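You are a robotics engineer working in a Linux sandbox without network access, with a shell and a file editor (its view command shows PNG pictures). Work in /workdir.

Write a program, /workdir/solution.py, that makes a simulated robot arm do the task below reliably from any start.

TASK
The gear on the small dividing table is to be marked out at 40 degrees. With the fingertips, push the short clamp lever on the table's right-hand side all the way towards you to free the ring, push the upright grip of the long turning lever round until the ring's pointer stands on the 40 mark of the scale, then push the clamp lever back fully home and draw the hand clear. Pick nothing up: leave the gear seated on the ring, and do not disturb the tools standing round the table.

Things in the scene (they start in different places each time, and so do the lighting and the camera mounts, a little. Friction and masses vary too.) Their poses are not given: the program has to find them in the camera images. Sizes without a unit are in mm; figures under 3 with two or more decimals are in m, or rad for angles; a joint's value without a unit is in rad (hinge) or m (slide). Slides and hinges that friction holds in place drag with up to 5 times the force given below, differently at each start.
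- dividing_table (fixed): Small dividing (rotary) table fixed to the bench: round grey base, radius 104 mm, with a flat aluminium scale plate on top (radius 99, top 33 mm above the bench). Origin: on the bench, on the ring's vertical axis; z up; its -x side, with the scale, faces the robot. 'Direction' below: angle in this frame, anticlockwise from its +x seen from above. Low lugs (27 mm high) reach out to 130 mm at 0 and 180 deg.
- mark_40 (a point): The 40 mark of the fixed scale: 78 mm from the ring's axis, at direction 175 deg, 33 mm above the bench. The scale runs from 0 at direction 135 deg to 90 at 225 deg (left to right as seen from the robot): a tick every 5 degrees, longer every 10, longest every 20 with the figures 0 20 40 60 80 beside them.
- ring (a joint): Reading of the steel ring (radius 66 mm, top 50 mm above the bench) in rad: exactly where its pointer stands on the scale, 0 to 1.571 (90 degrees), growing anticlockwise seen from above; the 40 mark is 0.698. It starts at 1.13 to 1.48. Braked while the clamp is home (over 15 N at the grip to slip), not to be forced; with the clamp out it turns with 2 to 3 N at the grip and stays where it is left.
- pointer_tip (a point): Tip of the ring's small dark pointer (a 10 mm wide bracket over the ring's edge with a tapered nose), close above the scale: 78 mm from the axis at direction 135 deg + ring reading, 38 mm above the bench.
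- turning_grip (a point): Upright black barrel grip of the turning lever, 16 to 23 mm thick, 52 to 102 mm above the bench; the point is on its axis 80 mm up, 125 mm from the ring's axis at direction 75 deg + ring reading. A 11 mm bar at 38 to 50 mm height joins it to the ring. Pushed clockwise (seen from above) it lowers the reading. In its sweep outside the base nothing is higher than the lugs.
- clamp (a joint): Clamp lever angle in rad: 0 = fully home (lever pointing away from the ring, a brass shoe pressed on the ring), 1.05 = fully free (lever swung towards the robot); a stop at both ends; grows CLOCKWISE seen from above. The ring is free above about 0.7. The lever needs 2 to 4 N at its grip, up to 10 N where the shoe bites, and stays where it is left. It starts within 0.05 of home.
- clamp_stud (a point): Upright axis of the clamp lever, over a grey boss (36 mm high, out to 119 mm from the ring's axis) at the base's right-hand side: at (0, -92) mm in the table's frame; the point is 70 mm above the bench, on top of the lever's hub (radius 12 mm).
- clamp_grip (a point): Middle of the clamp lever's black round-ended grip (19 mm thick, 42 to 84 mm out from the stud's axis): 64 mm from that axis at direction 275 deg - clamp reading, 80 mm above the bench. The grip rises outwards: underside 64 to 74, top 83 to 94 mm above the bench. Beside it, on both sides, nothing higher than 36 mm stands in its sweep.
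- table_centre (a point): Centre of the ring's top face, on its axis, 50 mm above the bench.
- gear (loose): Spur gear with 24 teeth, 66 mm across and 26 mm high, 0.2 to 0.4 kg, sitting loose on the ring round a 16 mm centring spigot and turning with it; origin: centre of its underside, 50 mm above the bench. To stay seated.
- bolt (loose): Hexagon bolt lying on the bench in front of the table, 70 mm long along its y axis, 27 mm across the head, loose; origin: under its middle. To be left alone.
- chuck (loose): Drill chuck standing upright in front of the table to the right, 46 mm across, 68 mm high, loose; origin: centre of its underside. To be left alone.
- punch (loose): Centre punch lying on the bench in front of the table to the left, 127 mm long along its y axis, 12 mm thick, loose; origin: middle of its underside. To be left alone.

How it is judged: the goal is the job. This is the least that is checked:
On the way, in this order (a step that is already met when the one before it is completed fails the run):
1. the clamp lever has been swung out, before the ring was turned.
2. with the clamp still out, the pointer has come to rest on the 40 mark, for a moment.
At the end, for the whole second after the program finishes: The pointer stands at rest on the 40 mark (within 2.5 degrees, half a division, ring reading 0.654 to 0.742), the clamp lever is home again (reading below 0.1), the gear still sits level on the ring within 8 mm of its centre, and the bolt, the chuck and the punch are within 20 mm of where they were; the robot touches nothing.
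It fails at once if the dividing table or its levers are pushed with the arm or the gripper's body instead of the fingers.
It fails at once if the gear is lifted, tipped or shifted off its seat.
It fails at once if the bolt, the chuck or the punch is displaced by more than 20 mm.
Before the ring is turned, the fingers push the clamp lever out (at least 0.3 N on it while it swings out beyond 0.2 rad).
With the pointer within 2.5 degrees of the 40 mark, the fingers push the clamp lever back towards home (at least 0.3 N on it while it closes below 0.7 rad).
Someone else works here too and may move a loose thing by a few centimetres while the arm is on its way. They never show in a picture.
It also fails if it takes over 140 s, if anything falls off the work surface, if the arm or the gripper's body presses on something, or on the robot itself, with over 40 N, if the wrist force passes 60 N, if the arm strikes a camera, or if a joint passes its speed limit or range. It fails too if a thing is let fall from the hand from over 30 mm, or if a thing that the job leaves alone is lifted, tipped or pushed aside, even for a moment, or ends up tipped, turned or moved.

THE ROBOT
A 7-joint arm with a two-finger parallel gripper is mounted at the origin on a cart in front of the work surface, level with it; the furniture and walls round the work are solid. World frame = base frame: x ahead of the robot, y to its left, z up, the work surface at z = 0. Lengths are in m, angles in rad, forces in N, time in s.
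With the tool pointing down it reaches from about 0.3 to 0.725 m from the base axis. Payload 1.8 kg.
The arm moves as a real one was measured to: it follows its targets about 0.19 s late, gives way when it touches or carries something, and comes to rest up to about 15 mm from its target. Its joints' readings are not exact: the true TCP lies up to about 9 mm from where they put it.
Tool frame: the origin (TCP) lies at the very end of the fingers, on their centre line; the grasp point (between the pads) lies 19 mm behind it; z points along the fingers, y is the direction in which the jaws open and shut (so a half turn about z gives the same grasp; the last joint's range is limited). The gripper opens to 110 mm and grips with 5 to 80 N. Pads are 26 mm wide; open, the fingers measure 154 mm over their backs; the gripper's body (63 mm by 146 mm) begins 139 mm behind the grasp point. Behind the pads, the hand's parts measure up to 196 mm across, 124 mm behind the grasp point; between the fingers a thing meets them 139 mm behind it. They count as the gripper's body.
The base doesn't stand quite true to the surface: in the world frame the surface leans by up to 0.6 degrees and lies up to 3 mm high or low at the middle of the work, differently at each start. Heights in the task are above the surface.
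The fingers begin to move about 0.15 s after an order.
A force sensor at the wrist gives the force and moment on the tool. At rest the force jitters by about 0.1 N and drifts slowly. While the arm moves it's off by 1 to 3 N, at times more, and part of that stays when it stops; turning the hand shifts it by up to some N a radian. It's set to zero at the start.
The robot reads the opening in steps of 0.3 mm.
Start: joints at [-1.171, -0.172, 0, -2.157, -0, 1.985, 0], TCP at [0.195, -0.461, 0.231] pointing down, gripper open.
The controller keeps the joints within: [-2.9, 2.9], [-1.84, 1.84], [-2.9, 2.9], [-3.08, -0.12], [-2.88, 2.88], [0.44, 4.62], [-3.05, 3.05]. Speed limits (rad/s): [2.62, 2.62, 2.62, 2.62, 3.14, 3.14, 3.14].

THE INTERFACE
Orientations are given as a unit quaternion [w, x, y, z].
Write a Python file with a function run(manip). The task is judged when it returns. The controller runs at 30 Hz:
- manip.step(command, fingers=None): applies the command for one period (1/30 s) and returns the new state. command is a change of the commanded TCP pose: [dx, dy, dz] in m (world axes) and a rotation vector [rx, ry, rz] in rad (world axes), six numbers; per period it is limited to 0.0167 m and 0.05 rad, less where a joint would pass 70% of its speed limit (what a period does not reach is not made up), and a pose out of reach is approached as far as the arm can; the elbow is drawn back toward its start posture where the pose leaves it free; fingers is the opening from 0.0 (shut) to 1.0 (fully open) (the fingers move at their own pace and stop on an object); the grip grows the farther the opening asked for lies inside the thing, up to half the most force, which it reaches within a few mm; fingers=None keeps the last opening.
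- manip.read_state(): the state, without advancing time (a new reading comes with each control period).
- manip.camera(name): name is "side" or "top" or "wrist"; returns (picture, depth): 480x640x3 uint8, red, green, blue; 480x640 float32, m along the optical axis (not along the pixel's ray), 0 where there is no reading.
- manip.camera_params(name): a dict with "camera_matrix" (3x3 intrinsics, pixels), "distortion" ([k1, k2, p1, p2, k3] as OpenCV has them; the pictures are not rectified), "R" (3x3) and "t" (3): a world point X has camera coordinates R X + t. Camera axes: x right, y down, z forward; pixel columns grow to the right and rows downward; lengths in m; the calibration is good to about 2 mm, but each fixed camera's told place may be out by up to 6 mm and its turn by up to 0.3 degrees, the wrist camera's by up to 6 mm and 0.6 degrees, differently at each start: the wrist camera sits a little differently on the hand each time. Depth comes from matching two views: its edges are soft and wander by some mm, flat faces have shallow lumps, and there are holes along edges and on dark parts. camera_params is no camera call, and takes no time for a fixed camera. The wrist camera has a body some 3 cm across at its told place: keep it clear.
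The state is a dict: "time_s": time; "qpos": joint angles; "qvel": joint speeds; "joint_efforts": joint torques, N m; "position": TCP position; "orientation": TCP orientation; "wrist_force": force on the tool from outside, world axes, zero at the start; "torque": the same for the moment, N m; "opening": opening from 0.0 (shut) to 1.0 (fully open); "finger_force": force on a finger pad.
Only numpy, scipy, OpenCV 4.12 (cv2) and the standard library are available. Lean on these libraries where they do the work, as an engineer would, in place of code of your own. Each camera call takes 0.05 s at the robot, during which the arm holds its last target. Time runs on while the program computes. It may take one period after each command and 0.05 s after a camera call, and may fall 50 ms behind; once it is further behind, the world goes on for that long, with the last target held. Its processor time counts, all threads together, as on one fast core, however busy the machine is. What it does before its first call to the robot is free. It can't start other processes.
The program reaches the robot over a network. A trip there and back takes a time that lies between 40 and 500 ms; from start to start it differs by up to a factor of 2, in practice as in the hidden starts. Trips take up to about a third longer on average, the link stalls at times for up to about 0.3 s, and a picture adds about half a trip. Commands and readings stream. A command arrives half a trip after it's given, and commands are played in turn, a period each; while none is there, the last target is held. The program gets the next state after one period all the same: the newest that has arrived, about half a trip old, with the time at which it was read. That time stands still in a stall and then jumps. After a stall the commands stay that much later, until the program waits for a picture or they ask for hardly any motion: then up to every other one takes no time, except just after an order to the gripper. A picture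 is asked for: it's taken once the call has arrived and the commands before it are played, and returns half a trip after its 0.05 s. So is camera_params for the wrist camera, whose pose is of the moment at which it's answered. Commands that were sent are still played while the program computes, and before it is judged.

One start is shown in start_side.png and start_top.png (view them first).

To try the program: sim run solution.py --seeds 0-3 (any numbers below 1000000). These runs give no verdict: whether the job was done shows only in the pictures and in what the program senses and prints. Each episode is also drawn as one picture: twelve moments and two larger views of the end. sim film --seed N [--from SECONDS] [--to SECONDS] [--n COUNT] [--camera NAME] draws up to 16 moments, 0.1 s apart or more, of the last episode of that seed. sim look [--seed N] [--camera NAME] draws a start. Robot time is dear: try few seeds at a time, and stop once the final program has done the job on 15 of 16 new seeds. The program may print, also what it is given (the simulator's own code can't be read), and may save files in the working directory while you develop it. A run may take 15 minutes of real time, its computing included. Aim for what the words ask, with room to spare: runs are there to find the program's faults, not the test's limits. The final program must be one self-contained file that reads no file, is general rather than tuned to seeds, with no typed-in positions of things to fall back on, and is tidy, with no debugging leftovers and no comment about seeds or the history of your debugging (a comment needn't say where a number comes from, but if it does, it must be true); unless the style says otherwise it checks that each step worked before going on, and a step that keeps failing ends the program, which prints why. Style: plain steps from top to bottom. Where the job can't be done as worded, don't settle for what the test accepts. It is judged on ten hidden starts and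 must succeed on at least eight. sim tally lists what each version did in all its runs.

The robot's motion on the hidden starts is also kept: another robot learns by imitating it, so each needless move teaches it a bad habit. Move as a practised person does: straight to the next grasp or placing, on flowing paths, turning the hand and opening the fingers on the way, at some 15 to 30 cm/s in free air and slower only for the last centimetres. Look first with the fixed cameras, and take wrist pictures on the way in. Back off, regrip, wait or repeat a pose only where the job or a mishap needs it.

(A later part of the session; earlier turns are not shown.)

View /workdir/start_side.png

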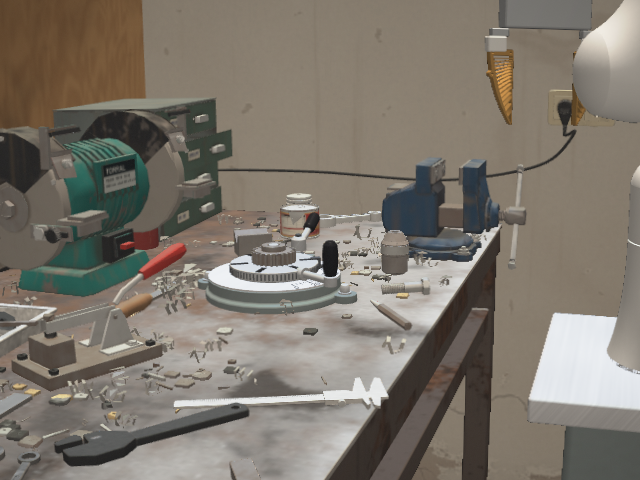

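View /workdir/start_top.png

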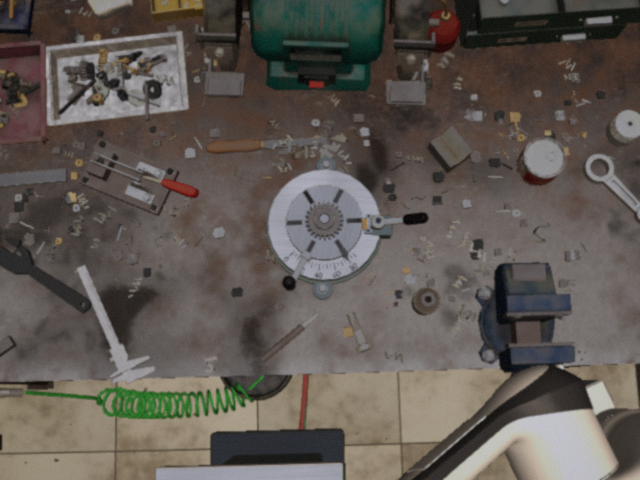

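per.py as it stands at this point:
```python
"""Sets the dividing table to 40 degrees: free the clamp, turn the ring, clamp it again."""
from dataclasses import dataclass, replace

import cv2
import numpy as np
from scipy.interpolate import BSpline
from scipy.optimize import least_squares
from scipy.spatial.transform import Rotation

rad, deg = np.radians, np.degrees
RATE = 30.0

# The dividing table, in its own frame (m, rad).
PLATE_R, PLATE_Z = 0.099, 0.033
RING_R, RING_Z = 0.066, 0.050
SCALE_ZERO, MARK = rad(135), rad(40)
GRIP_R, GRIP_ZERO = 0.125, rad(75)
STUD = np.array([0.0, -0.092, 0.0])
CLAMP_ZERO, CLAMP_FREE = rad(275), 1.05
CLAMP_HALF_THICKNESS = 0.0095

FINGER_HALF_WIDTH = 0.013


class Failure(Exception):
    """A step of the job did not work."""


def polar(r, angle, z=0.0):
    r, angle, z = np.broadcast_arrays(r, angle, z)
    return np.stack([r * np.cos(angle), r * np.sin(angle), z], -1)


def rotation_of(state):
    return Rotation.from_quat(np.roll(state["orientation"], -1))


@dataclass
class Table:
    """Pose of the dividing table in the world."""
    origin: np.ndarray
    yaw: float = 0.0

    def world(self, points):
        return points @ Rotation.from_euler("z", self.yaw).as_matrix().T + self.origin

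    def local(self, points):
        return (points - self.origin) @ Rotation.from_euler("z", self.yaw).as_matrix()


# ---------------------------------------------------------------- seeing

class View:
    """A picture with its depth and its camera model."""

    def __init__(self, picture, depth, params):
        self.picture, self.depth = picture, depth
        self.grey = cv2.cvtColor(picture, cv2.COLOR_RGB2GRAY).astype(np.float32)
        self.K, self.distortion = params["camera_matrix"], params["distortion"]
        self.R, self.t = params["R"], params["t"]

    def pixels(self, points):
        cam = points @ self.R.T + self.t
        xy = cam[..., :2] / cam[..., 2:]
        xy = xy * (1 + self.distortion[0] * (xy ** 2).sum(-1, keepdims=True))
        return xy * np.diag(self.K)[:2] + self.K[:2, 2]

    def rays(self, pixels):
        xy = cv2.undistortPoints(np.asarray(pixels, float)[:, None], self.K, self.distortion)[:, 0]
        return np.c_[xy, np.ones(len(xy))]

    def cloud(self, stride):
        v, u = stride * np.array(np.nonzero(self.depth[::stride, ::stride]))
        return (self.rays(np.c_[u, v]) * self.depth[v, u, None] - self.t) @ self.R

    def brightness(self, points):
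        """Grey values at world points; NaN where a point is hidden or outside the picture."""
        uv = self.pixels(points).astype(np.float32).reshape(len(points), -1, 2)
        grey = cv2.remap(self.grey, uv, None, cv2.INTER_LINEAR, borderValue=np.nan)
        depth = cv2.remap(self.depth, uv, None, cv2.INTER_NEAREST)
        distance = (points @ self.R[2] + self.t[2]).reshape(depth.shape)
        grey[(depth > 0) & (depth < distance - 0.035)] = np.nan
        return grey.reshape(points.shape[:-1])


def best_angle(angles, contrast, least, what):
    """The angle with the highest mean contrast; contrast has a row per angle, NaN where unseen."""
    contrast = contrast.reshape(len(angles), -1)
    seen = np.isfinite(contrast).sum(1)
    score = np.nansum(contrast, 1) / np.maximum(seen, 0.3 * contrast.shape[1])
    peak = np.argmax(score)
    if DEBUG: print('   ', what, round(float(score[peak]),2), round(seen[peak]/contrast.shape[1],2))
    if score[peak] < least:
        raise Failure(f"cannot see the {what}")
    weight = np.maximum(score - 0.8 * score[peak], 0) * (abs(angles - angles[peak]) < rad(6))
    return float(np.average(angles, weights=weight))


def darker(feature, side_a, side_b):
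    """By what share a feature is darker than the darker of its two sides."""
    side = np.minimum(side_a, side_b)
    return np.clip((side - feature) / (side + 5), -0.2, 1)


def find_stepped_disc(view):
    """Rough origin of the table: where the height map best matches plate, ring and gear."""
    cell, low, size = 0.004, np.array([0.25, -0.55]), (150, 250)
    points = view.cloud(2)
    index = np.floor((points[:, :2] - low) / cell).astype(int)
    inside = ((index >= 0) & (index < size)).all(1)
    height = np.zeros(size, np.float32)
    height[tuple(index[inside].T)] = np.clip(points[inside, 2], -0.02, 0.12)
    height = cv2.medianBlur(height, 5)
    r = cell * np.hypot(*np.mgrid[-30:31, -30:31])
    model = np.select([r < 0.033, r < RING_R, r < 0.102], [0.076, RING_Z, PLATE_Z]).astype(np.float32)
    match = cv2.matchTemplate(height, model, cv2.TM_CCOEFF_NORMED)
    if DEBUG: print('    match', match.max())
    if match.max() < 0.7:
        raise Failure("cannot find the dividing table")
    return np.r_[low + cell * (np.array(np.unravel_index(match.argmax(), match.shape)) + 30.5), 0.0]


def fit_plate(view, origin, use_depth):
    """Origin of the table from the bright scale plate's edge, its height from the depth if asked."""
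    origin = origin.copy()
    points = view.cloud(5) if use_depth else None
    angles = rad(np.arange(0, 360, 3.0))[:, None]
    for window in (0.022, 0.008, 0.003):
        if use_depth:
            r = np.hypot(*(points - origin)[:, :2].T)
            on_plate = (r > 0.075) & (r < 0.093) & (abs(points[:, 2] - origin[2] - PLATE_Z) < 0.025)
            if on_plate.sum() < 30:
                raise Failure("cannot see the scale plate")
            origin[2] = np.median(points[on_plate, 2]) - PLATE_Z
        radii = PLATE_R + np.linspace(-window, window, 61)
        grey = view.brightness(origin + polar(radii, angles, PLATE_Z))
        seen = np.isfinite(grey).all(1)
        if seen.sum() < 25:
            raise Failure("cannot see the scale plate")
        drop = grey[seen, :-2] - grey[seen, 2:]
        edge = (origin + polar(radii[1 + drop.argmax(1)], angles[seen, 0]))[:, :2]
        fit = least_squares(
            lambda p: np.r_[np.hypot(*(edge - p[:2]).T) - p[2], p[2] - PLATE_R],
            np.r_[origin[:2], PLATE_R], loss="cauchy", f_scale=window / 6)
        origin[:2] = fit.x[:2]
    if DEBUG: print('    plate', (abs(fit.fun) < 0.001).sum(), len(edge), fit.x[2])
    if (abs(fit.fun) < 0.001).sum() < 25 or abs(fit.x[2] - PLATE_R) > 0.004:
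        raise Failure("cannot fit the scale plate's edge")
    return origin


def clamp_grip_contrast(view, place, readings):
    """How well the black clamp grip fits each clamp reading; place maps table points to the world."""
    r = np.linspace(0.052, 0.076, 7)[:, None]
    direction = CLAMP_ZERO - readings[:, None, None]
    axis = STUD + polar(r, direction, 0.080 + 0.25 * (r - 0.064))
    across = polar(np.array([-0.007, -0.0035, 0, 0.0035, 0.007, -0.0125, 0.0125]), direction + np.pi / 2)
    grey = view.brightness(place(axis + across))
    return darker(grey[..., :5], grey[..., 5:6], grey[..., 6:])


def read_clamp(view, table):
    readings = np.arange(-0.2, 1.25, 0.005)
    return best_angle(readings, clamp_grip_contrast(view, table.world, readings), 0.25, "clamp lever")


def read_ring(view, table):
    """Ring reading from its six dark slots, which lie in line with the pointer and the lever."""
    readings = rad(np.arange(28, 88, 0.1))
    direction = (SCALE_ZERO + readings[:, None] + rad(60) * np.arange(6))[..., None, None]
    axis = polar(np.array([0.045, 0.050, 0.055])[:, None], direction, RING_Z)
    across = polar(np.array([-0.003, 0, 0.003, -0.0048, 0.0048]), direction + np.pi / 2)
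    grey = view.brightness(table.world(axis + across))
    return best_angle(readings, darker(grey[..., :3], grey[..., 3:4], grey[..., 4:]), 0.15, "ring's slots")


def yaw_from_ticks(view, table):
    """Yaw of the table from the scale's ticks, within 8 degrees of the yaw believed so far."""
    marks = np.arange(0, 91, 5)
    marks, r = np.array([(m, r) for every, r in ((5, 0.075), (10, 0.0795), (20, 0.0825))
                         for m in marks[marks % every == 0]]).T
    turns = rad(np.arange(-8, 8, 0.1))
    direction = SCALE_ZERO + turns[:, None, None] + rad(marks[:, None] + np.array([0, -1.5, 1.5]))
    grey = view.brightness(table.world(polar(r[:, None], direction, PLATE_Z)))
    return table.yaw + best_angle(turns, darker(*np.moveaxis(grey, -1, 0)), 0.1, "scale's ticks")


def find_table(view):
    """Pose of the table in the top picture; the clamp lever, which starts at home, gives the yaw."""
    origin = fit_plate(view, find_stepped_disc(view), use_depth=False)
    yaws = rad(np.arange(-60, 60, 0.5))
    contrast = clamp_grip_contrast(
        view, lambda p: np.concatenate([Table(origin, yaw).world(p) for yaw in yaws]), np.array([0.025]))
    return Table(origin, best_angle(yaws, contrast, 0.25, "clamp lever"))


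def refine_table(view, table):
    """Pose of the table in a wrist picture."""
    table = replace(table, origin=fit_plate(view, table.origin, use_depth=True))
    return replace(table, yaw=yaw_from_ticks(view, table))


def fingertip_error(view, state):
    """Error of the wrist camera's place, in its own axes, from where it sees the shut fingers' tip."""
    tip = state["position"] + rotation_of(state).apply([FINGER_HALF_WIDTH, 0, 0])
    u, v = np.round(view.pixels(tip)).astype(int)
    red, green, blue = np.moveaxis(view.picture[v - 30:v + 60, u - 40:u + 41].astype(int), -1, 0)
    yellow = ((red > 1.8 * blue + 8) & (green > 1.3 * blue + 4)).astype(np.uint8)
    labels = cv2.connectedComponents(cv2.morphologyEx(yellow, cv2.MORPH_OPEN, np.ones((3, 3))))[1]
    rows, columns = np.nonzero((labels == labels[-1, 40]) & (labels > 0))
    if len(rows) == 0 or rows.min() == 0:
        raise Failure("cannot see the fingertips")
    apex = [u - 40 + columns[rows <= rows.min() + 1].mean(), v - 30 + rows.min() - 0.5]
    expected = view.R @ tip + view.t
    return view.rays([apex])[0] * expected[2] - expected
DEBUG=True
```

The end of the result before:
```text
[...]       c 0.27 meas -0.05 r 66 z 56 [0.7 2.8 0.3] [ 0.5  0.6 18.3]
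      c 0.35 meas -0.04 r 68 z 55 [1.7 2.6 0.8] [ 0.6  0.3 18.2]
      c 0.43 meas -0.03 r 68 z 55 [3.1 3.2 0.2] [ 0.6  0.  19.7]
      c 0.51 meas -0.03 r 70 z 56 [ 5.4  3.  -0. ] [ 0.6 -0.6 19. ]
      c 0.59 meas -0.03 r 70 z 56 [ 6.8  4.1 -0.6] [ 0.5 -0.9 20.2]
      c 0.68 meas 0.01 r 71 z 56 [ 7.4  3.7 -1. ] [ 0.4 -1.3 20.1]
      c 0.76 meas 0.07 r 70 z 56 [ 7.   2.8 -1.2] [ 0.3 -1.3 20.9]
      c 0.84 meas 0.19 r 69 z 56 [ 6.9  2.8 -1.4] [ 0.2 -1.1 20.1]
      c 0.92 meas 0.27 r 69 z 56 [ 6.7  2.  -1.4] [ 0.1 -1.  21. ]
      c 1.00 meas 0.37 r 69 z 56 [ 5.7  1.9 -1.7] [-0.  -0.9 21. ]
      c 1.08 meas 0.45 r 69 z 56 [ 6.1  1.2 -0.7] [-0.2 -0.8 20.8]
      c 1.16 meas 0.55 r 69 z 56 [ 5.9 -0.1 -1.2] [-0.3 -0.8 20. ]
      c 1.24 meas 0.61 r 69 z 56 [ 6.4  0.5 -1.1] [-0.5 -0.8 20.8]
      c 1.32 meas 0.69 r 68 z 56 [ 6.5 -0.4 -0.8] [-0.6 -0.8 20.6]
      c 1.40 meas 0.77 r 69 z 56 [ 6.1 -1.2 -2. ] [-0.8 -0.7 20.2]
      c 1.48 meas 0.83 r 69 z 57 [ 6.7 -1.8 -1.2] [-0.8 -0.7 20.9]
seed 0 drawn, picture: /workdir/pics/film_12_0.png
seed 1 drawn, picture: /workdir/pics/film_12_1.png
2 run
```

```bash
cd /workdir; cat > c7.py <<'E'
import pickle,glob,sys,cv2,numpy as np
D=[pickle.load(open(f,'rb')) for f in sorted(glob.glob('data/e_*.pk'))[-2:]]
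cv2.imwrite('a.png',np.vstack([np.hstack([w[0][...,::-1] for w in d['w']]) for d in D]))
E
python3 c7.py
```

View /workdir/a.png

View /workdir/pics/film_12_0.png

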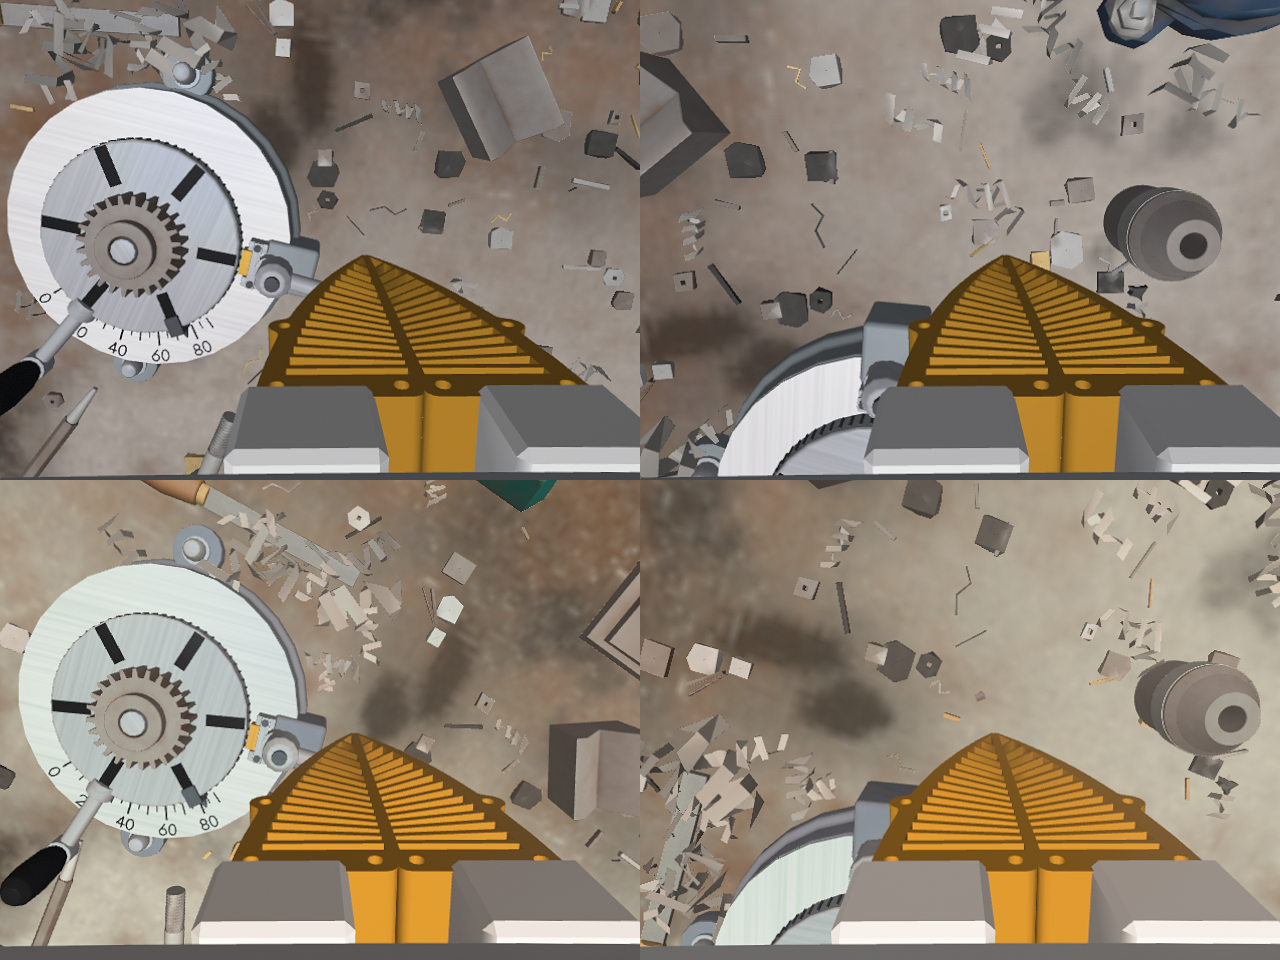

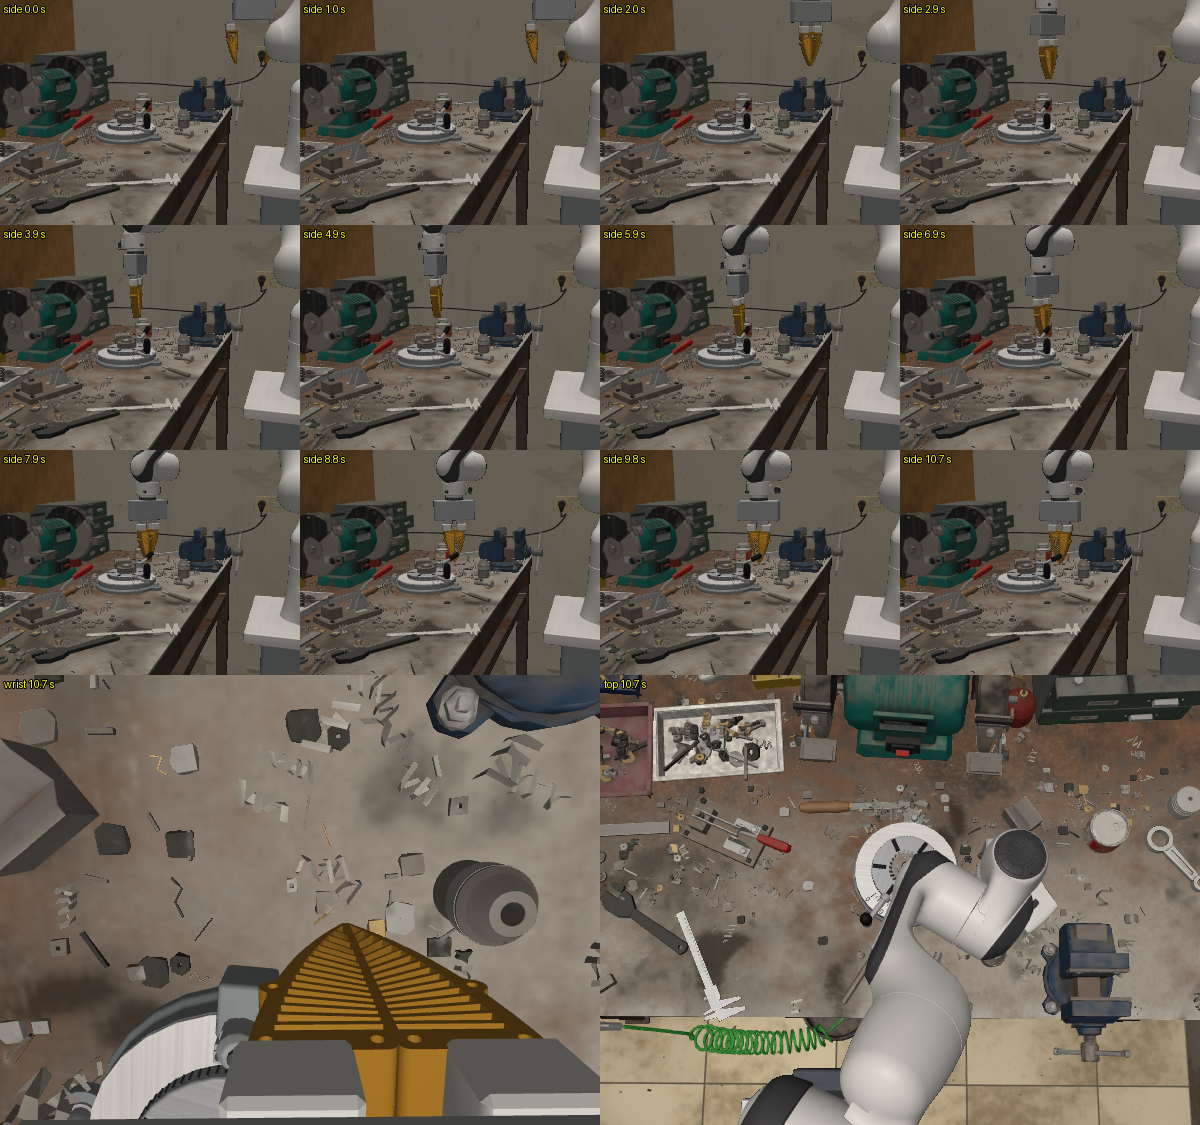

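```bash
cd /workdir; python3 - <<'E'
s=open('per.py').read()
s=s.replace("DEBUG=True\n","").replace("from scipy.interpolate import BSpline\n","")
s='\n'.join(l for l in s.split('\n') if 'if DEBUG' not in l)
s=s.replace('''FINGER_HALF_WIDTH = 0.013
''','''# The hand and its motion.
FINGER_HALF_WIDTH = 0.013
TRAVEL_Z = 0.135        # fingertip height that clears the levers
GAP = 0.016             # between finger and lever when coming down or going up
FREE_SPEED = 0.22       # mean speed in free air
PUSH_SPEED = 0.06
LAG = 0.75              # generous time from a command to the reading that shows it
TRIES = 3
''')
s+='''

# ---------------------------------------------------------------- moving

class Arm:
    """The arm with shut fingers pointing down. A pose is (x, y, z, yaw)."""

    def __init__(self, manip):
        self.manip = manip
        self.state = manip.read_state()
        self.rotation = rotation_of(self.state)
        self.target = np.r_[self.state["position"], self.rotation.as_euler("xyz")[2]]
        self.camera = manip.camera_params("wrist")
        self.camera_R = self.camera["R"] @ self.rotation.as_matrix()
        self.camera_t = self.camera["R"] @ self.state["position"] + self.camera["t"]

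    def step(self, pose):
        rotation = Rotation.from_euler("xz", [np.pi, pose[3]])
        turn = (rotation * self.rotation.inv()).as_rotvec()
        self.state = self.manip.step(np.r_[pose[:3] - self.target[:3], turn], fingers=0.0)
        self.target, self.rotation = pose, rotation

    def move(self, *poses):
        """Flow through the poses: each leg sets off while the one before is still slowing down."""
        start = self.target
        legs = np.diff([start, *poses], axis=0)
        spans = np.maximum(np.linalg.norm(legs[:, :3], axis=1) / FREE_SPEED, abs(legs[:, 3]) / 0.8)
        spans = np.hypot(spans, 0.45)
        ends = np.cumsum(spans - 0.25) + 0.25
        for t in np.arange(1, np.ceil(ends[-1] * RATE) + 1) / RATE:
            u = np.clip(1 + (t - ends) / spans, 0, 1)
            self.step(start + (u * u * (3 - 2 * u)) @ legs)

    def look(self):
        """A wrist picture, its camera pose corrected by where the fingertips appear in it."""
        for _ in range(8):
            self.step(self.target)
        picture, depth = self.manip.camera("wrist")
        self.state = self.manip.read_state()
        R = self.camera_R @ rotation_of(self.state).as_matrix().T
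        view = View(picture, depth, dict(self.camera, R=R, t=self.camera_t - R @ self.state["position"]))
        view.t = view.t + fingertip_error(view, self.state)
        return view


@dataclass
class Stroke:
    """The fingertips' arc behind a lever. Progress along it is in m, at the lever's radius."""
    pivot: np.ndarray   # on the lever's axis, at fingertip height
    zero: float         # world direction of the lever at reading 0
    sense: int          # +1 if the reading grows anticlockwise
    way: int            # +1 if the stroke raises the reading
    radius: float
    standoff: float     # from the TCP to the grip's axis while they touch
    hand_turn: float    # yaw of the hand less the lever's direction

    def progress_at(self, reading):
        return self.way * self.radius * reading

    def axes(self, progress):
        """The lever's direction, and as rows the unit vectors ahead, outwards and up."""
        turning = self.sense * self.way
        direction = self.zero + turning * progress / self.radius
        return direction, np.array([polar(turning, direction + np.pi / 2), polar(1, direction), [0, 0, 1]])

    def pose(self, progress, offset=(0, 0, 0)):
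        """Hand pose touching the lever, shifted by an offset (ahead, outwards, up)."""
        direction, axes = self.axes(progress)
        position = self.pivot + np.add(offset, [-self.standoff, self.radius, 0]) @ axes
        return np.r_[position, direction + self.hand_turn]

    def landing(self, reading):
        return self.pose(self.progress_at(reading) - GAP)

    def locate(self, position):
        """Progress of a fingertip position, and how far it lies outside and above the arc."""
        x, y, z = position - self.pivot
        radius = np.sqrt(max(x * x + y * y - self.standoff ** 2, 1e-6))
        angle = (np.arctan2(y, x) - self.zero + np.pi) % (2 * np.pi) - np.pi
        progress = self.radius * (self.sense * self.way * angle + np.arctan2(self.standoff, radius))
        return progress, np.array([radius - self.radius, z])


def clamp_stroke(table, way):
    """The clamp lever is pushed with the flat side of the shut fingers."""
    return Stroke(table.world(STUD + [0, 0, 0.060]), table.yaw + CLAMP_ZERO - 2 * np.pi, -1, way,
                  0.065, FINGER_HALF_WIDTH + CLAMP_HALF_THICKNESS, np.pi / 2)


def ring_stroke(table, way):
    """The turning grip is pushed with a finger's back, so that the wrist camera faces the scale."""
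    return Stroke(table.origin + [0, 0, 0.066], table.yaw + GRIP_ZERO, 1, way, GRIP_R, 0.027, -np.pi)


def above(pose, table, height=TRAVEL_Z):
    return np.r_[pose[:2], table.origin[2] + height, pose[3]]


class Push:
    """One push on a lever, starting from the stroke's landing pose.

    The arm gives way by centimetres, so its target runs ahead of the fingertips along the
    arc's tangent, and it is the measured position that decides when to stop.
    """

    def __init__(self, arm, stroke, reading, force_limit):
        self.arm, self.stroke, self.force_limit = arm, stroke, force_limit
        self.anchor = stroke.progress_at(reading) - GAP   # where on the arc the hand is held
        self.sent = [self.anchor] * int(LAG * RATE)       # the target's progress, period by period
        self.trim = np.zeros(2)
        self.speed = 0.0
        self.periods = 0

    @property
    def progress(self):
        return self.stroke.locate(self.arm.state["position"])[0]

    @property
    def load(self):
        return -self.arm.state["wrist_force"] @ self.stroke.axes(self.progress)[1][0]

    @property
    def under_way(self):
        """Advance that has been ordered but may not show in the readings yet."""
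        return self.sent[-1] - self.sent[-int(LAG * RATE)]

    def advance(self, speed, goal):
        force = np.linalg.norm(self.arm.state["wrist_force"])
        if force > self.force_limit:
            raise Failure(f"the lever does not yield to {force:.0f} N")
        speed = min(speed, self.speed + 0.01, 0.012 + 0.003 * (self.force_limit - force))
        self.speed = speed
        self.sent.append(self.sent[-1] + speed / RATE)
        progress, stray = self.stroke.locate(self.arm.state["position"])
        self.periods += 1
        if self.periods > 15 * RATE:
            raise Failure("the push takes too long")
        if self.periods > LAG * RATE:
            if self.periods > 2 * LAG * RATE and abs(stray).max() > 0.018:
                raise Failure("the fingertips have left the lever's arc")
            self.trim = np.clip(self.trim - stray / RATE, -0.02, 0.02)
        wanted = min(self.sent[-1], progress + 0.4 * speed, goal)
        self.anchor += 0.25 * max(wanted - self.anchor, 0)
        self.arm.step(self.stroke.pose(self.anchor, np.r_[self.sent[-1] - self.anchor, self.trim]))

    def to(self, goal, tolerance):
        """Push until the fingertips are within the tolerance of the goal, without passing it."""
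        while goal - self.progress > tolerance:
            self.advance(np.clip((goal - self.progress - self.under_way) / 0.25, 0, PUSH_SPEED), goal)

    def to_stop(self, goal, extra_force):
        """Push until, near the goal, the lever stands still though the force rises by extra_force."""
        stood_at, least_load = self.progress, self.load
        while goal - self.progress > 0.010 or self.load < least_load + extra_force:
            if self.progress > goal + 0.015:
                raise Failure("the lever's stop was not met")
            near = goal - self.progress < 0.015
            self.advance(0.5 * PUSH_SPEED if near else PUSH_SPEED, goal)
            if self.progress > stood_at + 0.0015:
                stood_at, least_load = self.progress, self.load

    def way_out(self, table):
        """Poses that take the load off, part the fingers from the lever and lift them over it."""
        parted = self.stroke.pose(min(self.progress, self.anchor), (-GAP, 0, 0))
        return parted, above(parted, table)


# ---------------------------------------------------------------- the job

def set_table(manip):
    arm = Arm(manip)
    rough = find_table(View(*manip.camera("top"), manip.camera_params("top")))

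    over_clamp = above(clamp_stroke(rough, +1).landing(0), rough)
    arm.move(np.r_[over_clamp[:2], 0.21, over_clamp[3]], over_clamp)
    view = arm.look()
    at_clamp = refine_table(view, rough)
    ring = read_ring(view, at_clamp)
    print('hover', at_clamp, deg(ring))

    stroke = clamp_stroke(at_clamp, +1)
    arm.move(stroke.landing(0))
    push = Push(arm, stroke, 0, 48)
    push.to_stop(stroke.progress_at(CLAMP_FREE), 4)
    print('out', push.progress / stroke.radius, push.load)

    arm.move(*push.way_out(at_clamp), above(ring_stroke(at_clamp, -1).landing(ring), at_clamp))
    view = arm.look()
    table = refine_table(view, at_clamp)
    ring = read_ring(view, table)
    print('hover2', table, deg(ring))
    try: print('clamp', read_clamp(view, table))
    except Failure as e: print(e)

    stroke = ring_stroke(table, -1)
    arm.move(stroke.landing(ring))
    push = Push(arm, stroke, ring, 26)
    push.to(stroke.progress_at(MARK + rad(4)), 0.004)
    for _ in range(4):
        view = arm.look()
        ring = read_ring(view, refine_table(view, table))
        print('ring', deg(ring), 'kin', -deg(push.progress / stroke.radius), push.load)
        left = stroke.progress_at(MARK - ring)
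        if left < GRIP_R * rad(0.7):
            break
        push.to(push.progress + left, 0.001)

    stroke = clamp_stroke(at_clamp, -1)
    landing = stroke.landing(CLAMP_FREE)
    arm.move(*push.way_out(table), above(landing, at_clamp), landing)
    push = Push(arm, stroke, CLAMP_FREE, 48)
    push.to_stop(0, 6)
    print('home', -push.progress / stroke.radius, push.load)
    parted, _ = push.way_out(at_clamp)
    arm.move(parted, above(parted, at_clamp, 0.16))
    view = arm.look()
    table = refine_table(view, at_clamp)
    print('end', table, deg(read_ring(view, table)), read_clamp(view, table))


def run(manip):
    try:
        set_table(manip)
    except Failure as failure:
        print("Stopped:", failure)
'''
open('solution.py','w').write(s)
E
cat > harness.txt <<'E'

import pickle as _pk, time as _time
np.set_printoptions(precision=4, suppress=True, linewidth=200)
_L=dict(log=[],w=[],push=[])
_step,_look,_adv,_run=Arm.step,Arm.look,Push.advance,run
def _s(self,p):
    _step(self,p);s=self.state;_L['log'].append(np.r_[s['time_s'],p,s['position'],s['wrist_force'],s['qpos']])
def _l(self):
    v=_look(self);_L['w'].append((v.picture,v.depth,dict(self.camera,R=v.R,t=v.t),self.state));return v
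def _a(self,sp,g):
    _adv(self,sp,g);k=self.stroke;pr,st=k.locate(self.arm.state['position'])
    _L['push'].append(np.r_[self.arm.state['time_s'],k.way*np.array([self.sent[-1],self.anchor,pr])/k.radius,st*1e3,self.trim*1e3,self.load,np.linalg.norm(self.arm.state['wrist_force']),self.periods,len(_L['log'])])
Arm.step,Arm.look,Push.advance=_s,_l,_a
def run(m):
    try:_run(m)
    finally:
        n='/workdir/data/f_%d.pk'%int(_time.time()*1000);print(n);_pk.dump(_L,open(n,'wb'))
E
cat > show.py <<'E'
import pickle,glob,sys,cv2,numpy as np
np.set_printoptions(precision=2,suppress=True,linewidth=200,threshold=99999)
n=int(sys.argv[1]);D=[pickle.load(open(f,'rb')) for f in sorted(glob.glob('data/f_*.pk'))[-n:]]
m=max(len(d['w']) for d in D)
cv2.imwrite('a.png',cv2.resize(np.vstack([np.hstack([w[0][...,::-1] for w in d['w']]+[np.zeros((480,640,3),'u1')]*(m-len(d['w']))) for d in D]),None,fx=.6,fy=.6,interpolation=cv2.INTER_AREA))
if len(sys.argv)>2:
  for d in D:print(np.array(d['push'])[::int(sys.argv[2]),:-1])
E
cat solution.py harness.txt > dbg.py; sim run dbg.py --seeds 0-1; python3 show.py 2 5
```

View /workdir/a.png

```text
seed 0: ran (27.11 s)
  peaks (forces smoothed over 0.04 s; joint_speed as a share of its limit): {'wrist_N': 38.37, 'joint_speed': 0.3}
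  printed:
    hover Table(origin=array([ 0.5749, -0.153 ,  0.0044]), yaw=-0.12220465578456194) 77.53536930501437
    out 1.1499971838848049 16.479288637739465
    hover2 Table(origin=array([ 0.5819, -0.1459,  0.0063]), yaw=-0.10690661157155994) 77.04574483508681
    clamp 1.045197161256724
    ring 46.40620707199622 kin 45.00285032275291 8.680723678372537
    ring 40.433373564843215 kin 38.77470187145984 8.676114152161809
    home 0.016487330163197644 32.592543396163
    end Table(origin=array([ 0.571 , -0.1485,  0.0104]), yaw=-0.11727546704447273) 40.12653342084061 -0.011266400523493146
    /workdir/data/f_1799213932187.pk
seed 1: ran (25.48 s)
  peaks (forces smoothed over 0.04 s; joint_speed as a share of its limit): {'wrist_N': 30.15, 'joint_speed': 0.35}
  printed:
    hover Table(origin=array([ 0.5709, -0.0875, -0.0005]), yaw=0.284326181731979) 83.4961315853842
    out 1.1391289280414503 37.822576584732005
    hover2 Table(origin=array([ 0.5726, -0.0778,  0.0014]), yaw=0.31054155721603205) 83.9708831490305
    clamp 1.0229792653214465
    ring 40.46618646154274 kin 37.41809641580402 4.506808493980075
    home -0.05737380340308196 20.169748906611197
    end Table(origin=array([ 0.5649, -0.0835, -0.0027]), yaw=0.293252675043192) 40.63650032957917 -0.04666230159607801
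    /workdir/data/f_1799213927712.pk
seed 0 drawn, picture: /workdir/pics/film_14_0.png
seed 1 drawn, picture: /workdir/pics/film_14_1.png
2 run
[[  5.67  -0.24  -0.25  -0.38 -19.52  69.17   0.     0.     0.88   1.22   1.  ]
 [  5.96  -0.14  -0.19  -0.35 -18.38  68.36   0.     0.     0.66   1.66   6.  ]
 [  6.14   0.02  -0.07  -0.27 -14.32  51.55   0.     0.     1.48   2.6   11.  ]
 [  6.28   0.17   0.08  -0.21 -10.28  24.13   0.     0.     0.68   0.91  16.  ]
 [  6.44   0.32   0.16  -0.16  -7.33  -1.49   0.     0.     1.03   1.97  21.  ]
 [  6.63   0.48   0.22  -0.11  -5.37  -7.06   0.86   0.91   1.1    1.5   26.  ]
 [  6.8    0.63   0.27  -0.04  -1.45  -6.02   1.52   2.02   0.71   2.04  31.  ]
 [  6.97   0.78   0.33  -0.01   1.35  -5.51   1.5    2.97   4.44   4.89  36.  ]
 [  7.13   0.94   0.35  -0.01   2.53  -5.35   1.19   3.88   7.25   7.45  41.  ]
 [  7.29   1.09   0.37   0.03   2.81  -4.98   0.74   4.76   8.16   8.38  46.  ]
 [  7.47   1.25   0.45   0.17   1.03  -4.88   0.38   5.57   7.99   8.25  51.  ]
 [  7.58   1.4    0.55   0.29  -0.34  -4.8    0.28   6.39   7.31   8.02  56.  ]
 [  7.79   1.55   0.71   0.45  -1.74  -3.68   0.45   7.12   7.17   7.81  61.  ]
 [  7.96   1.71   0.84   0.57  -2.32  -2.66   0.77   7.65   7.88   9.12  66.  ]
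 [  8.14   1.86   0.97   0.73  -1.16  -1.33   1.16   8.02   4.95   5.55  71.  ]
 [  8.31   2.     1.03   0.86   2.08   1.41   1.1    8.06   6.36   7.36  76.  ]
 [  8.44   2.08   1.04   0.97   1.58   1.79   0.76   7.78   6.89   8.13  81.  ]
 [  8.64   2.15   1.05   1.14   1.25   1.84   0.54   7.5    9.24  10.47  86.  ]
 [ 12.26   1.57   1.58   1.63   6.6   66.29   0.     0.    -0.73   0.95   4.  ]
 [ 12.42   1.49   1.53   1.63   6.1   61.61   0.     0.    -0.38   2.16   9.  ]
 [ 12.62   1.41   1.46   1.62   5.81  34.47   0.     0.    -0.75   1.29  14.  ]
 [ 12.75   1.33   1.43   1.6    6.82  14.4    0.     0.    -0.14   0.54  19.  ]
 [ 12.96   1.25   1.41   1.59   5.27  -0.54  -0.39  -0.25  -0.88   1.13  24.  ]
 [ 13.11   1.17   1.4    1.58   4.27  -1.53  -1.21  -0.04  -0.83   0.97  29.  ]
 [ 13.28   1.09   1.37   1.53   2.08  -2.16  -1.79   0.24  -0.84   1.28  34.  ]
 [ 13.44   1.01   1.31   1.45   0.06  -3.62  -1.99   0.71   3.06   3.32  39.  ]
 [ 13.6    0.93   1.25   1.41   0.23  -3.24  -2.01   1.29   4.79   4.81  44.  ]
 [ 13.75   0.85   1.22   1.37  -0.28  -3.28  -2.03   1.83   4.78   4.85  49.  ]
 [ 13.91   0.77   1.16   1.3   -1.52  -3.25  -1.91   2.38   4.61   4.63  54.  ]
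 [ 14.05   0.69   1.09   1.23  -2.55  -3.25  -1.59   2.93   4.76   4.95  59.  ]
 [ 14.29   0.64   1.07   1.11  -3.32  -3.1   -1.09   3.45   4.07   4.4   64.  ]
 [ 14.45   0.62   1.04   1.04  -3.48  -2.64  -0.52   3.95   3.92   4.18  69.  ]
 [ 14.62   0.6    0.98   0.97  -3.33  -1.48   0.05   4.32   3.85   4.43  74.  ]
 [ 14.66   0.58   0.91   0.95  -3.28  -1.11   0.61   4.56   4.12   4.91  79.  ]
 [ 14.93   0.55   0.87   0.83  -2.32   1.71   1.11   4.6    4.5    4.95  84.  ]
 [ 18.18   1.28   1.3    2.26  55.34  81.55   0.     0.     0.72   1.18   2.  ]
 [ 18.35   1.16   1.3    1.87  21.87  77.67   0.     0.    -0.14   1.25   7.  ]
 [ 18.52   1.     1.24   1.46   9.09  63.3    0.     0.    -0.98   2.35  12.  ]
 [ 18.69   0.85   1.07   1.36   9.27  33.76   0.     0.    -0.84   1.07  17.  ]
 [ 18.86   0.7    1.     1.34   7.94   5.19   0.     0.     0.19   0.75  22.  ]
 [ 19.01   0.54   0.98   1.34   8.03  -5.49  -1.33  -0.02   0.16   0.98  27.  ]
 [ 19.15   0.39   0.96   1.29   6.62  -3.65  -2.63   0.88   0.07   0.98  32.  ]
 [ 19.33   0.23   0.86   1.11   2.93   1.5   -3.46   1.08   0.84   0.94  37.  ]
 [ 19.52   0.08   0.75   1.07   4.12   1.32  -4.     0.85   6.94   7.77  42.  ]
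 [ 19.68  -0.07   0.71   1.04   4.38   1.48  -4.73   0.62   8.51   9.58  47.  ]
 [ 19.84  -0.23   0.64   0.94   3.24   1.58  -5.4    0.37   7.62   8.43  52.  ]
 [ 19.89  -0.38   0.56   0.9    2.73   1.62  -5.89   0.1    8.16   8.83  57.  ]
 [ 20.18  -0.53   0.48   0.61  -2.05   0.44  -6.19  -0.18   8.11   9.18  62.  ]
 [ 20.33  -0.69   0.25   0.49  -2.61   0.3   -5.81  -0.25   9.04   9.96  67.  ]
 [ 20.52  -0.84   0.1    0.37  -3.19   0.29  -5.33  -0.3    9.79  10.57  72.  ]
 [ 20.69  -1.     0.02   0.25  -3.48   0.43  -4.78  -0.36  10.52  11.22  77.  ]
 [ 20.83  -1.09   0.01   0.13  -3.58   0.37  -4.2   -0.43  10.25  10.94  82.  ]
 [ 21.02  -1.17   0.    -0.06  -3.88   0.14  -3.58  -0.47   8.89   9.61  87.  ]
 [ 21.17  -1.24   0.    -0.08  -2.16   0.45  -3.04  -0.5   14.23  14.81  92.  ]
 [ 21.31  -1.32   0.    -0.03  -0.12   0.68  -2.77  -0.59  15.14  15.35  97.  ]
 [ 21.42  -1.4    0.    -0.06   0.49   0.79  -2.8   -0.74  19.34  21.01 102.  ]]
[[  4.62  -0.24  -0.25  -0.31  -9.12  63.04   0.     0.    -0.78   1.41   1.  ]
 [  4.77  -0.14  -0.19  -0.27  -7.35  50.25   0.     0.    -2.07   2.77   6.  ]
 [  4.96   0.02  -0.07  -0.21  -6.18  16.28   0.     0.    -1.16   1.42  11.  ]
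 [  5.12   0.17   0.08  -0.18  -5.39  -2.68   0.     0.    -2.     2.62  16.  ]
 [  5.29   0.32   0.17  -0.15  -2.72  -5.15   0.     0.    -0.54   0.71  21.  ]
 [  5.46   0.48   0.23  -0.08   0.89  -5.93   0.13   0.72  -1.17   1.3   26.  ]
 [  5.58   0.63   0.31   0.02   2.36  -6.57  -0.13   1.76  -0.91   1.    31.  ]
 [  5.8    0.78   0.38   0.03   3.89  -6.05  -0.64   2.81   5.99   6.57  36.  ]
 [  5.97   0.94   0.39   0.04   4.67  -5.79  -1.34   3.8    9.16   9.79  41.  ]
 [  6.12   1.09   0.42   0.08   4.87  -5.59  -2.14   4.75   9.73  11.    46.  ]
 [  6.29   1.25   0.49   0.21   3.78  -5.58  -2.9    5.68   8.51  10.12  51.  ]
 [  6.43   1.4    0.64   0.37   1.98  -5.61  -3.38   6.61   8.21  10.25  56.  ]
 [  6.62   1.55   0.78   0.54   0.03  -3.89  -3.58   7.48   9.42  10.7   61.  ]
 [  6.79   1.71   0.93   0.68  -1.31  -1.65  -3.5    7.96  10.07  11.06  66.  ]
 [  6.97   1.86   1.02   0.84  -2.02  -1.18  -3.21   8.15  10.28  11.54  71.  ]
 [  7.13   1.94   1.04   0.99  -2.08  -1.17  -2.87   8.34  10.04  11.26  76.  ]
 [  7.28   2.02   1.05   1.14  -1.99  -1.23  -2.52   8.53  11.21  13.04  81.  ]
 [ 10.6    1.45   1.46   1.55   6.47  55.99   0.     0.     0.71   1.68   4.  ]
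 [ 10.76   1.37   1.41   1.53   5.99  31.55   0.     0.     1.41   2.16   9.  ]
 [ 10.92   1.29   1.35   1.51   6.6    5.93   0.     0.     0.4    1.57  14.  ]
 [ 11.09   1.21   1.31   1.49   6.55  -4.28   0.     0.     0.97   1.25  19.  ]
 [ 11.26   1.13   1.28   1.44   5.55  -3.73  -0.39   0.27   1.32   1.42  24.  ]
 [ 11.38   1.05   1.25   1.39   4.99  -2.95  -1.3    0.87   0.99   1.03  29.  ]
 [ 11.57   0.97   1.18   1.32   4.59  -1.59  -2.09   1.24   7.07   7.08  34.  ]
 [ 11.75   0.89   1.14   1.31   4.86  -1.66  -2.86   1.51   9.48  10.04  39.  ]
 [ 11.92   0.81   1.11   1.28   4.7   -1.56  -3.68   1.78   8.91   9.41  44.  ]
 [ 12.1    0.73   1.06   1.2    4.23  -1.4   -4.43   2.03   9.03   9.47  49.  ]
 [ 12.26   0.68   1.05   1.12   3.51  -1.28  -5.09   2.25   8.44   9.11  54.  ]
 [ 12.43   0.65   1.03   1.04   2.46  -1.16  -5.62   2.46   9.04   9.6   59.  ]
 [ 12.6    0.64   0.99   0.96   1.7   -1.03  -5.97   2.64   8.33   8.91  64.  ]
 [ 12.72   0.63   0.92   0.91   0.99  -0.98  -6.21   2.81   8.74   9.15  69.  ]
 [ 12.93   0.62   0.87   0.86   0.3   -0.91  -6.31   2.97   8.68   9.04  74.  ]
 [ 13.05   0.6    0.83   0.84   0.37  -0.86  -6.36   3.12   8.66   9.11  79.  ]
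 [ 13.26   0.59   0.82   0.83   1.26  -0.76  -6.49   3.26   8.77   9.45  84.  ]
 [ 13.42   0.59   0.81   0.82   2.02  -0.67  -6.73   3.38   8.4    9.33  89.  ]
 [ 13.59   0.58   0.8    0.81   2.61  -0.61  -7.11   3.49   8.5    9.23  94.  ]
 [ 13.76   0.58   0.8    0.8    2.83  -0.58  -7.57   3.59   8.44   9.29  99.  ]
 [ 14.78   0.56   0.74   0.79   2.93  -0.48  -8.05   3.67   8.6    9.74 104.  ]
 [ 14.94   0.52   0.71   0.79   2.92  -0.48  -8.54   3.75   8.71   9.84 109.  ]
 [ 15.09   0.5    0.71   0.79   2.92  -0.47  -9.03   3.83   8.68  10.01 114.  ]
 [ 15.23   0.48   0.71   0.78   3.39  -0.37  -9.53   3.91   8.63   9.89 119.  ]
 [ 15.44   0.48   0.71   0.75   3.41  -0.33 -10.12   3.96   8.52   9.88 124.  ]
 [ 15.61   0.48   0.71   0.72   2.94  -0.29 -10.66   4.02   8.37   9.79 129.  ]
 [ 15.78   0.48   0.7    0.7    2.55  -0.27 -11.12   4.06   8.27   9.97 134.  ]
 [ 15.88   0.47   0.69   0.7    2.41  -0.25 -11.55   4.11   8.46  10.19 139.  ]
 [ 16.1    0.46   0.69   0.69   1.36  -0.04 -11.88   4.14   8.32   9.99 144.  ]
 [ 16.27   0.46   0.69   0.69   0.61   0.14 -12.05   4.13   8.58  10.2  149.  ]
 [ 16.4    0.46   0.69   0.69   0.35   0.22 -12.13   4.1    9.03  10.67 154.  ]
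 [ 16.57   0.46   0.69   0.69   0.29   0.24 -12.18   4.06   8.49  10.3  159.  ]
 [ 16.77   0.46   0.68   0.68   0.2    0.26 -12.23   4.02   8.61  10.46 164.  ]
 [ 19.63   1.22   1.27   1.39   9.76  63.2    0.     0.    -0.6    1.77   5.  ]
 [ 19.8    1.07   1.15   1.3    9.24  36.36   0.     0.     0.08   0.51  10.  ]
 [ 19.98   0.91   1.01   1.31   7.37   5.49   0.     0.    -0.59   1.5   15.  ]
 [ 20.14   0.76   0.96   1.31   7.41  -5.7    0.     0.    -0.04   0.99  20.  ]
 [ 20.3    0.6    0.92   1.22   6.9   -3.74  -0.73   0.5    0.84   0.91  25.  ]
 [ 20.48   0.45   0.82   1.1    6.74  -0.78  -1.84   0.88   5.57   5.91  30.  ]
 [ 20.59   0.3    0.75   1.1    7.39  -0.78  -3.     1.03   6.92   7.05  35.  ]
 [ 20.81   0.14   0.73   1.07   7.96  -0.59  -4.28   1.15   9.68  10.74  40.  ]
 [ 20.97  -0.01   0.68   0.99   7.6   -0.48  -5.59   1.24   8.96  10.07  45.  ]
 [ 21.14  -0.17   0.59   0.85   6.57  -0.42  -6.81   1.31  10.48  11.54  50.  ]
 [ 21.31  -0.32   0.45   0.69   3.18  -0.48  -7.77   1.38  12.72  13.17  55.  ]
 [ 21.47  -0.47   0.31   0.59   1.38  -0.42  -8.1    1.49  12.34  13.26  60.  ]
 [ 21.63  -0.63   0.21   0.52   1.27  -0.27  -8.33   1.55  13.76  14.71  65.  ]
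 [ 21.77  -0.78   0.13   0.44   1.24  -0.19  -8.54   1.59   7.83   8.17  70.  ]
 [ 21.96  -0.93   0.04   0.26  -0.58  -0.04  -8.62   1.61  13.95  14.72  75.  ]
 [ 22.12  -1.03   0.02   0.11  -1.4    0.02  -8.51   1.63  14.58  15.43  80.  ]
 [ 22.15  -1.1    0.     0.09  -1.37  -0.17  -8.28   1.65  15.33  16.11  85.  ]
 [ 22.46  -1.18   0.     0.01  -0.1    0.38  -8.13   1.62  21.17  22.12  90.  ]
 [ 22.64  -1.26   0.     0.01   0.69   0.62  -8.18   1.54  22.4   23.35  95.  ]
 [ 22.78  -1.33   0.     0.01   0.96   0.71  -8.31   1.43  23.32  24.23 100.  ]
 [ 22.93  -1.41   0.     0.01   1.16   0.84  -8.49   1.3   24.89  25.85 105.  ]
 [ 23.09  -1.49   0.     0.01   1.27   0.98  -8.69   1.16  26.23  27.27 110.  ]
 [ 23.3   -1.57   0.     0.01   1.36   1.17  -8.91   0.98  28.29  29.39 115.  ]
 [ 23.47  -1.64   0.     0.01   1.4    1.34  -9.14   0.77  30.03  31.17 120.  ]
 [ 23.62  -1.72   0.     0.02   1.47   1.51  -9.38   0.54  31.46  32.65 125.  ]]
```

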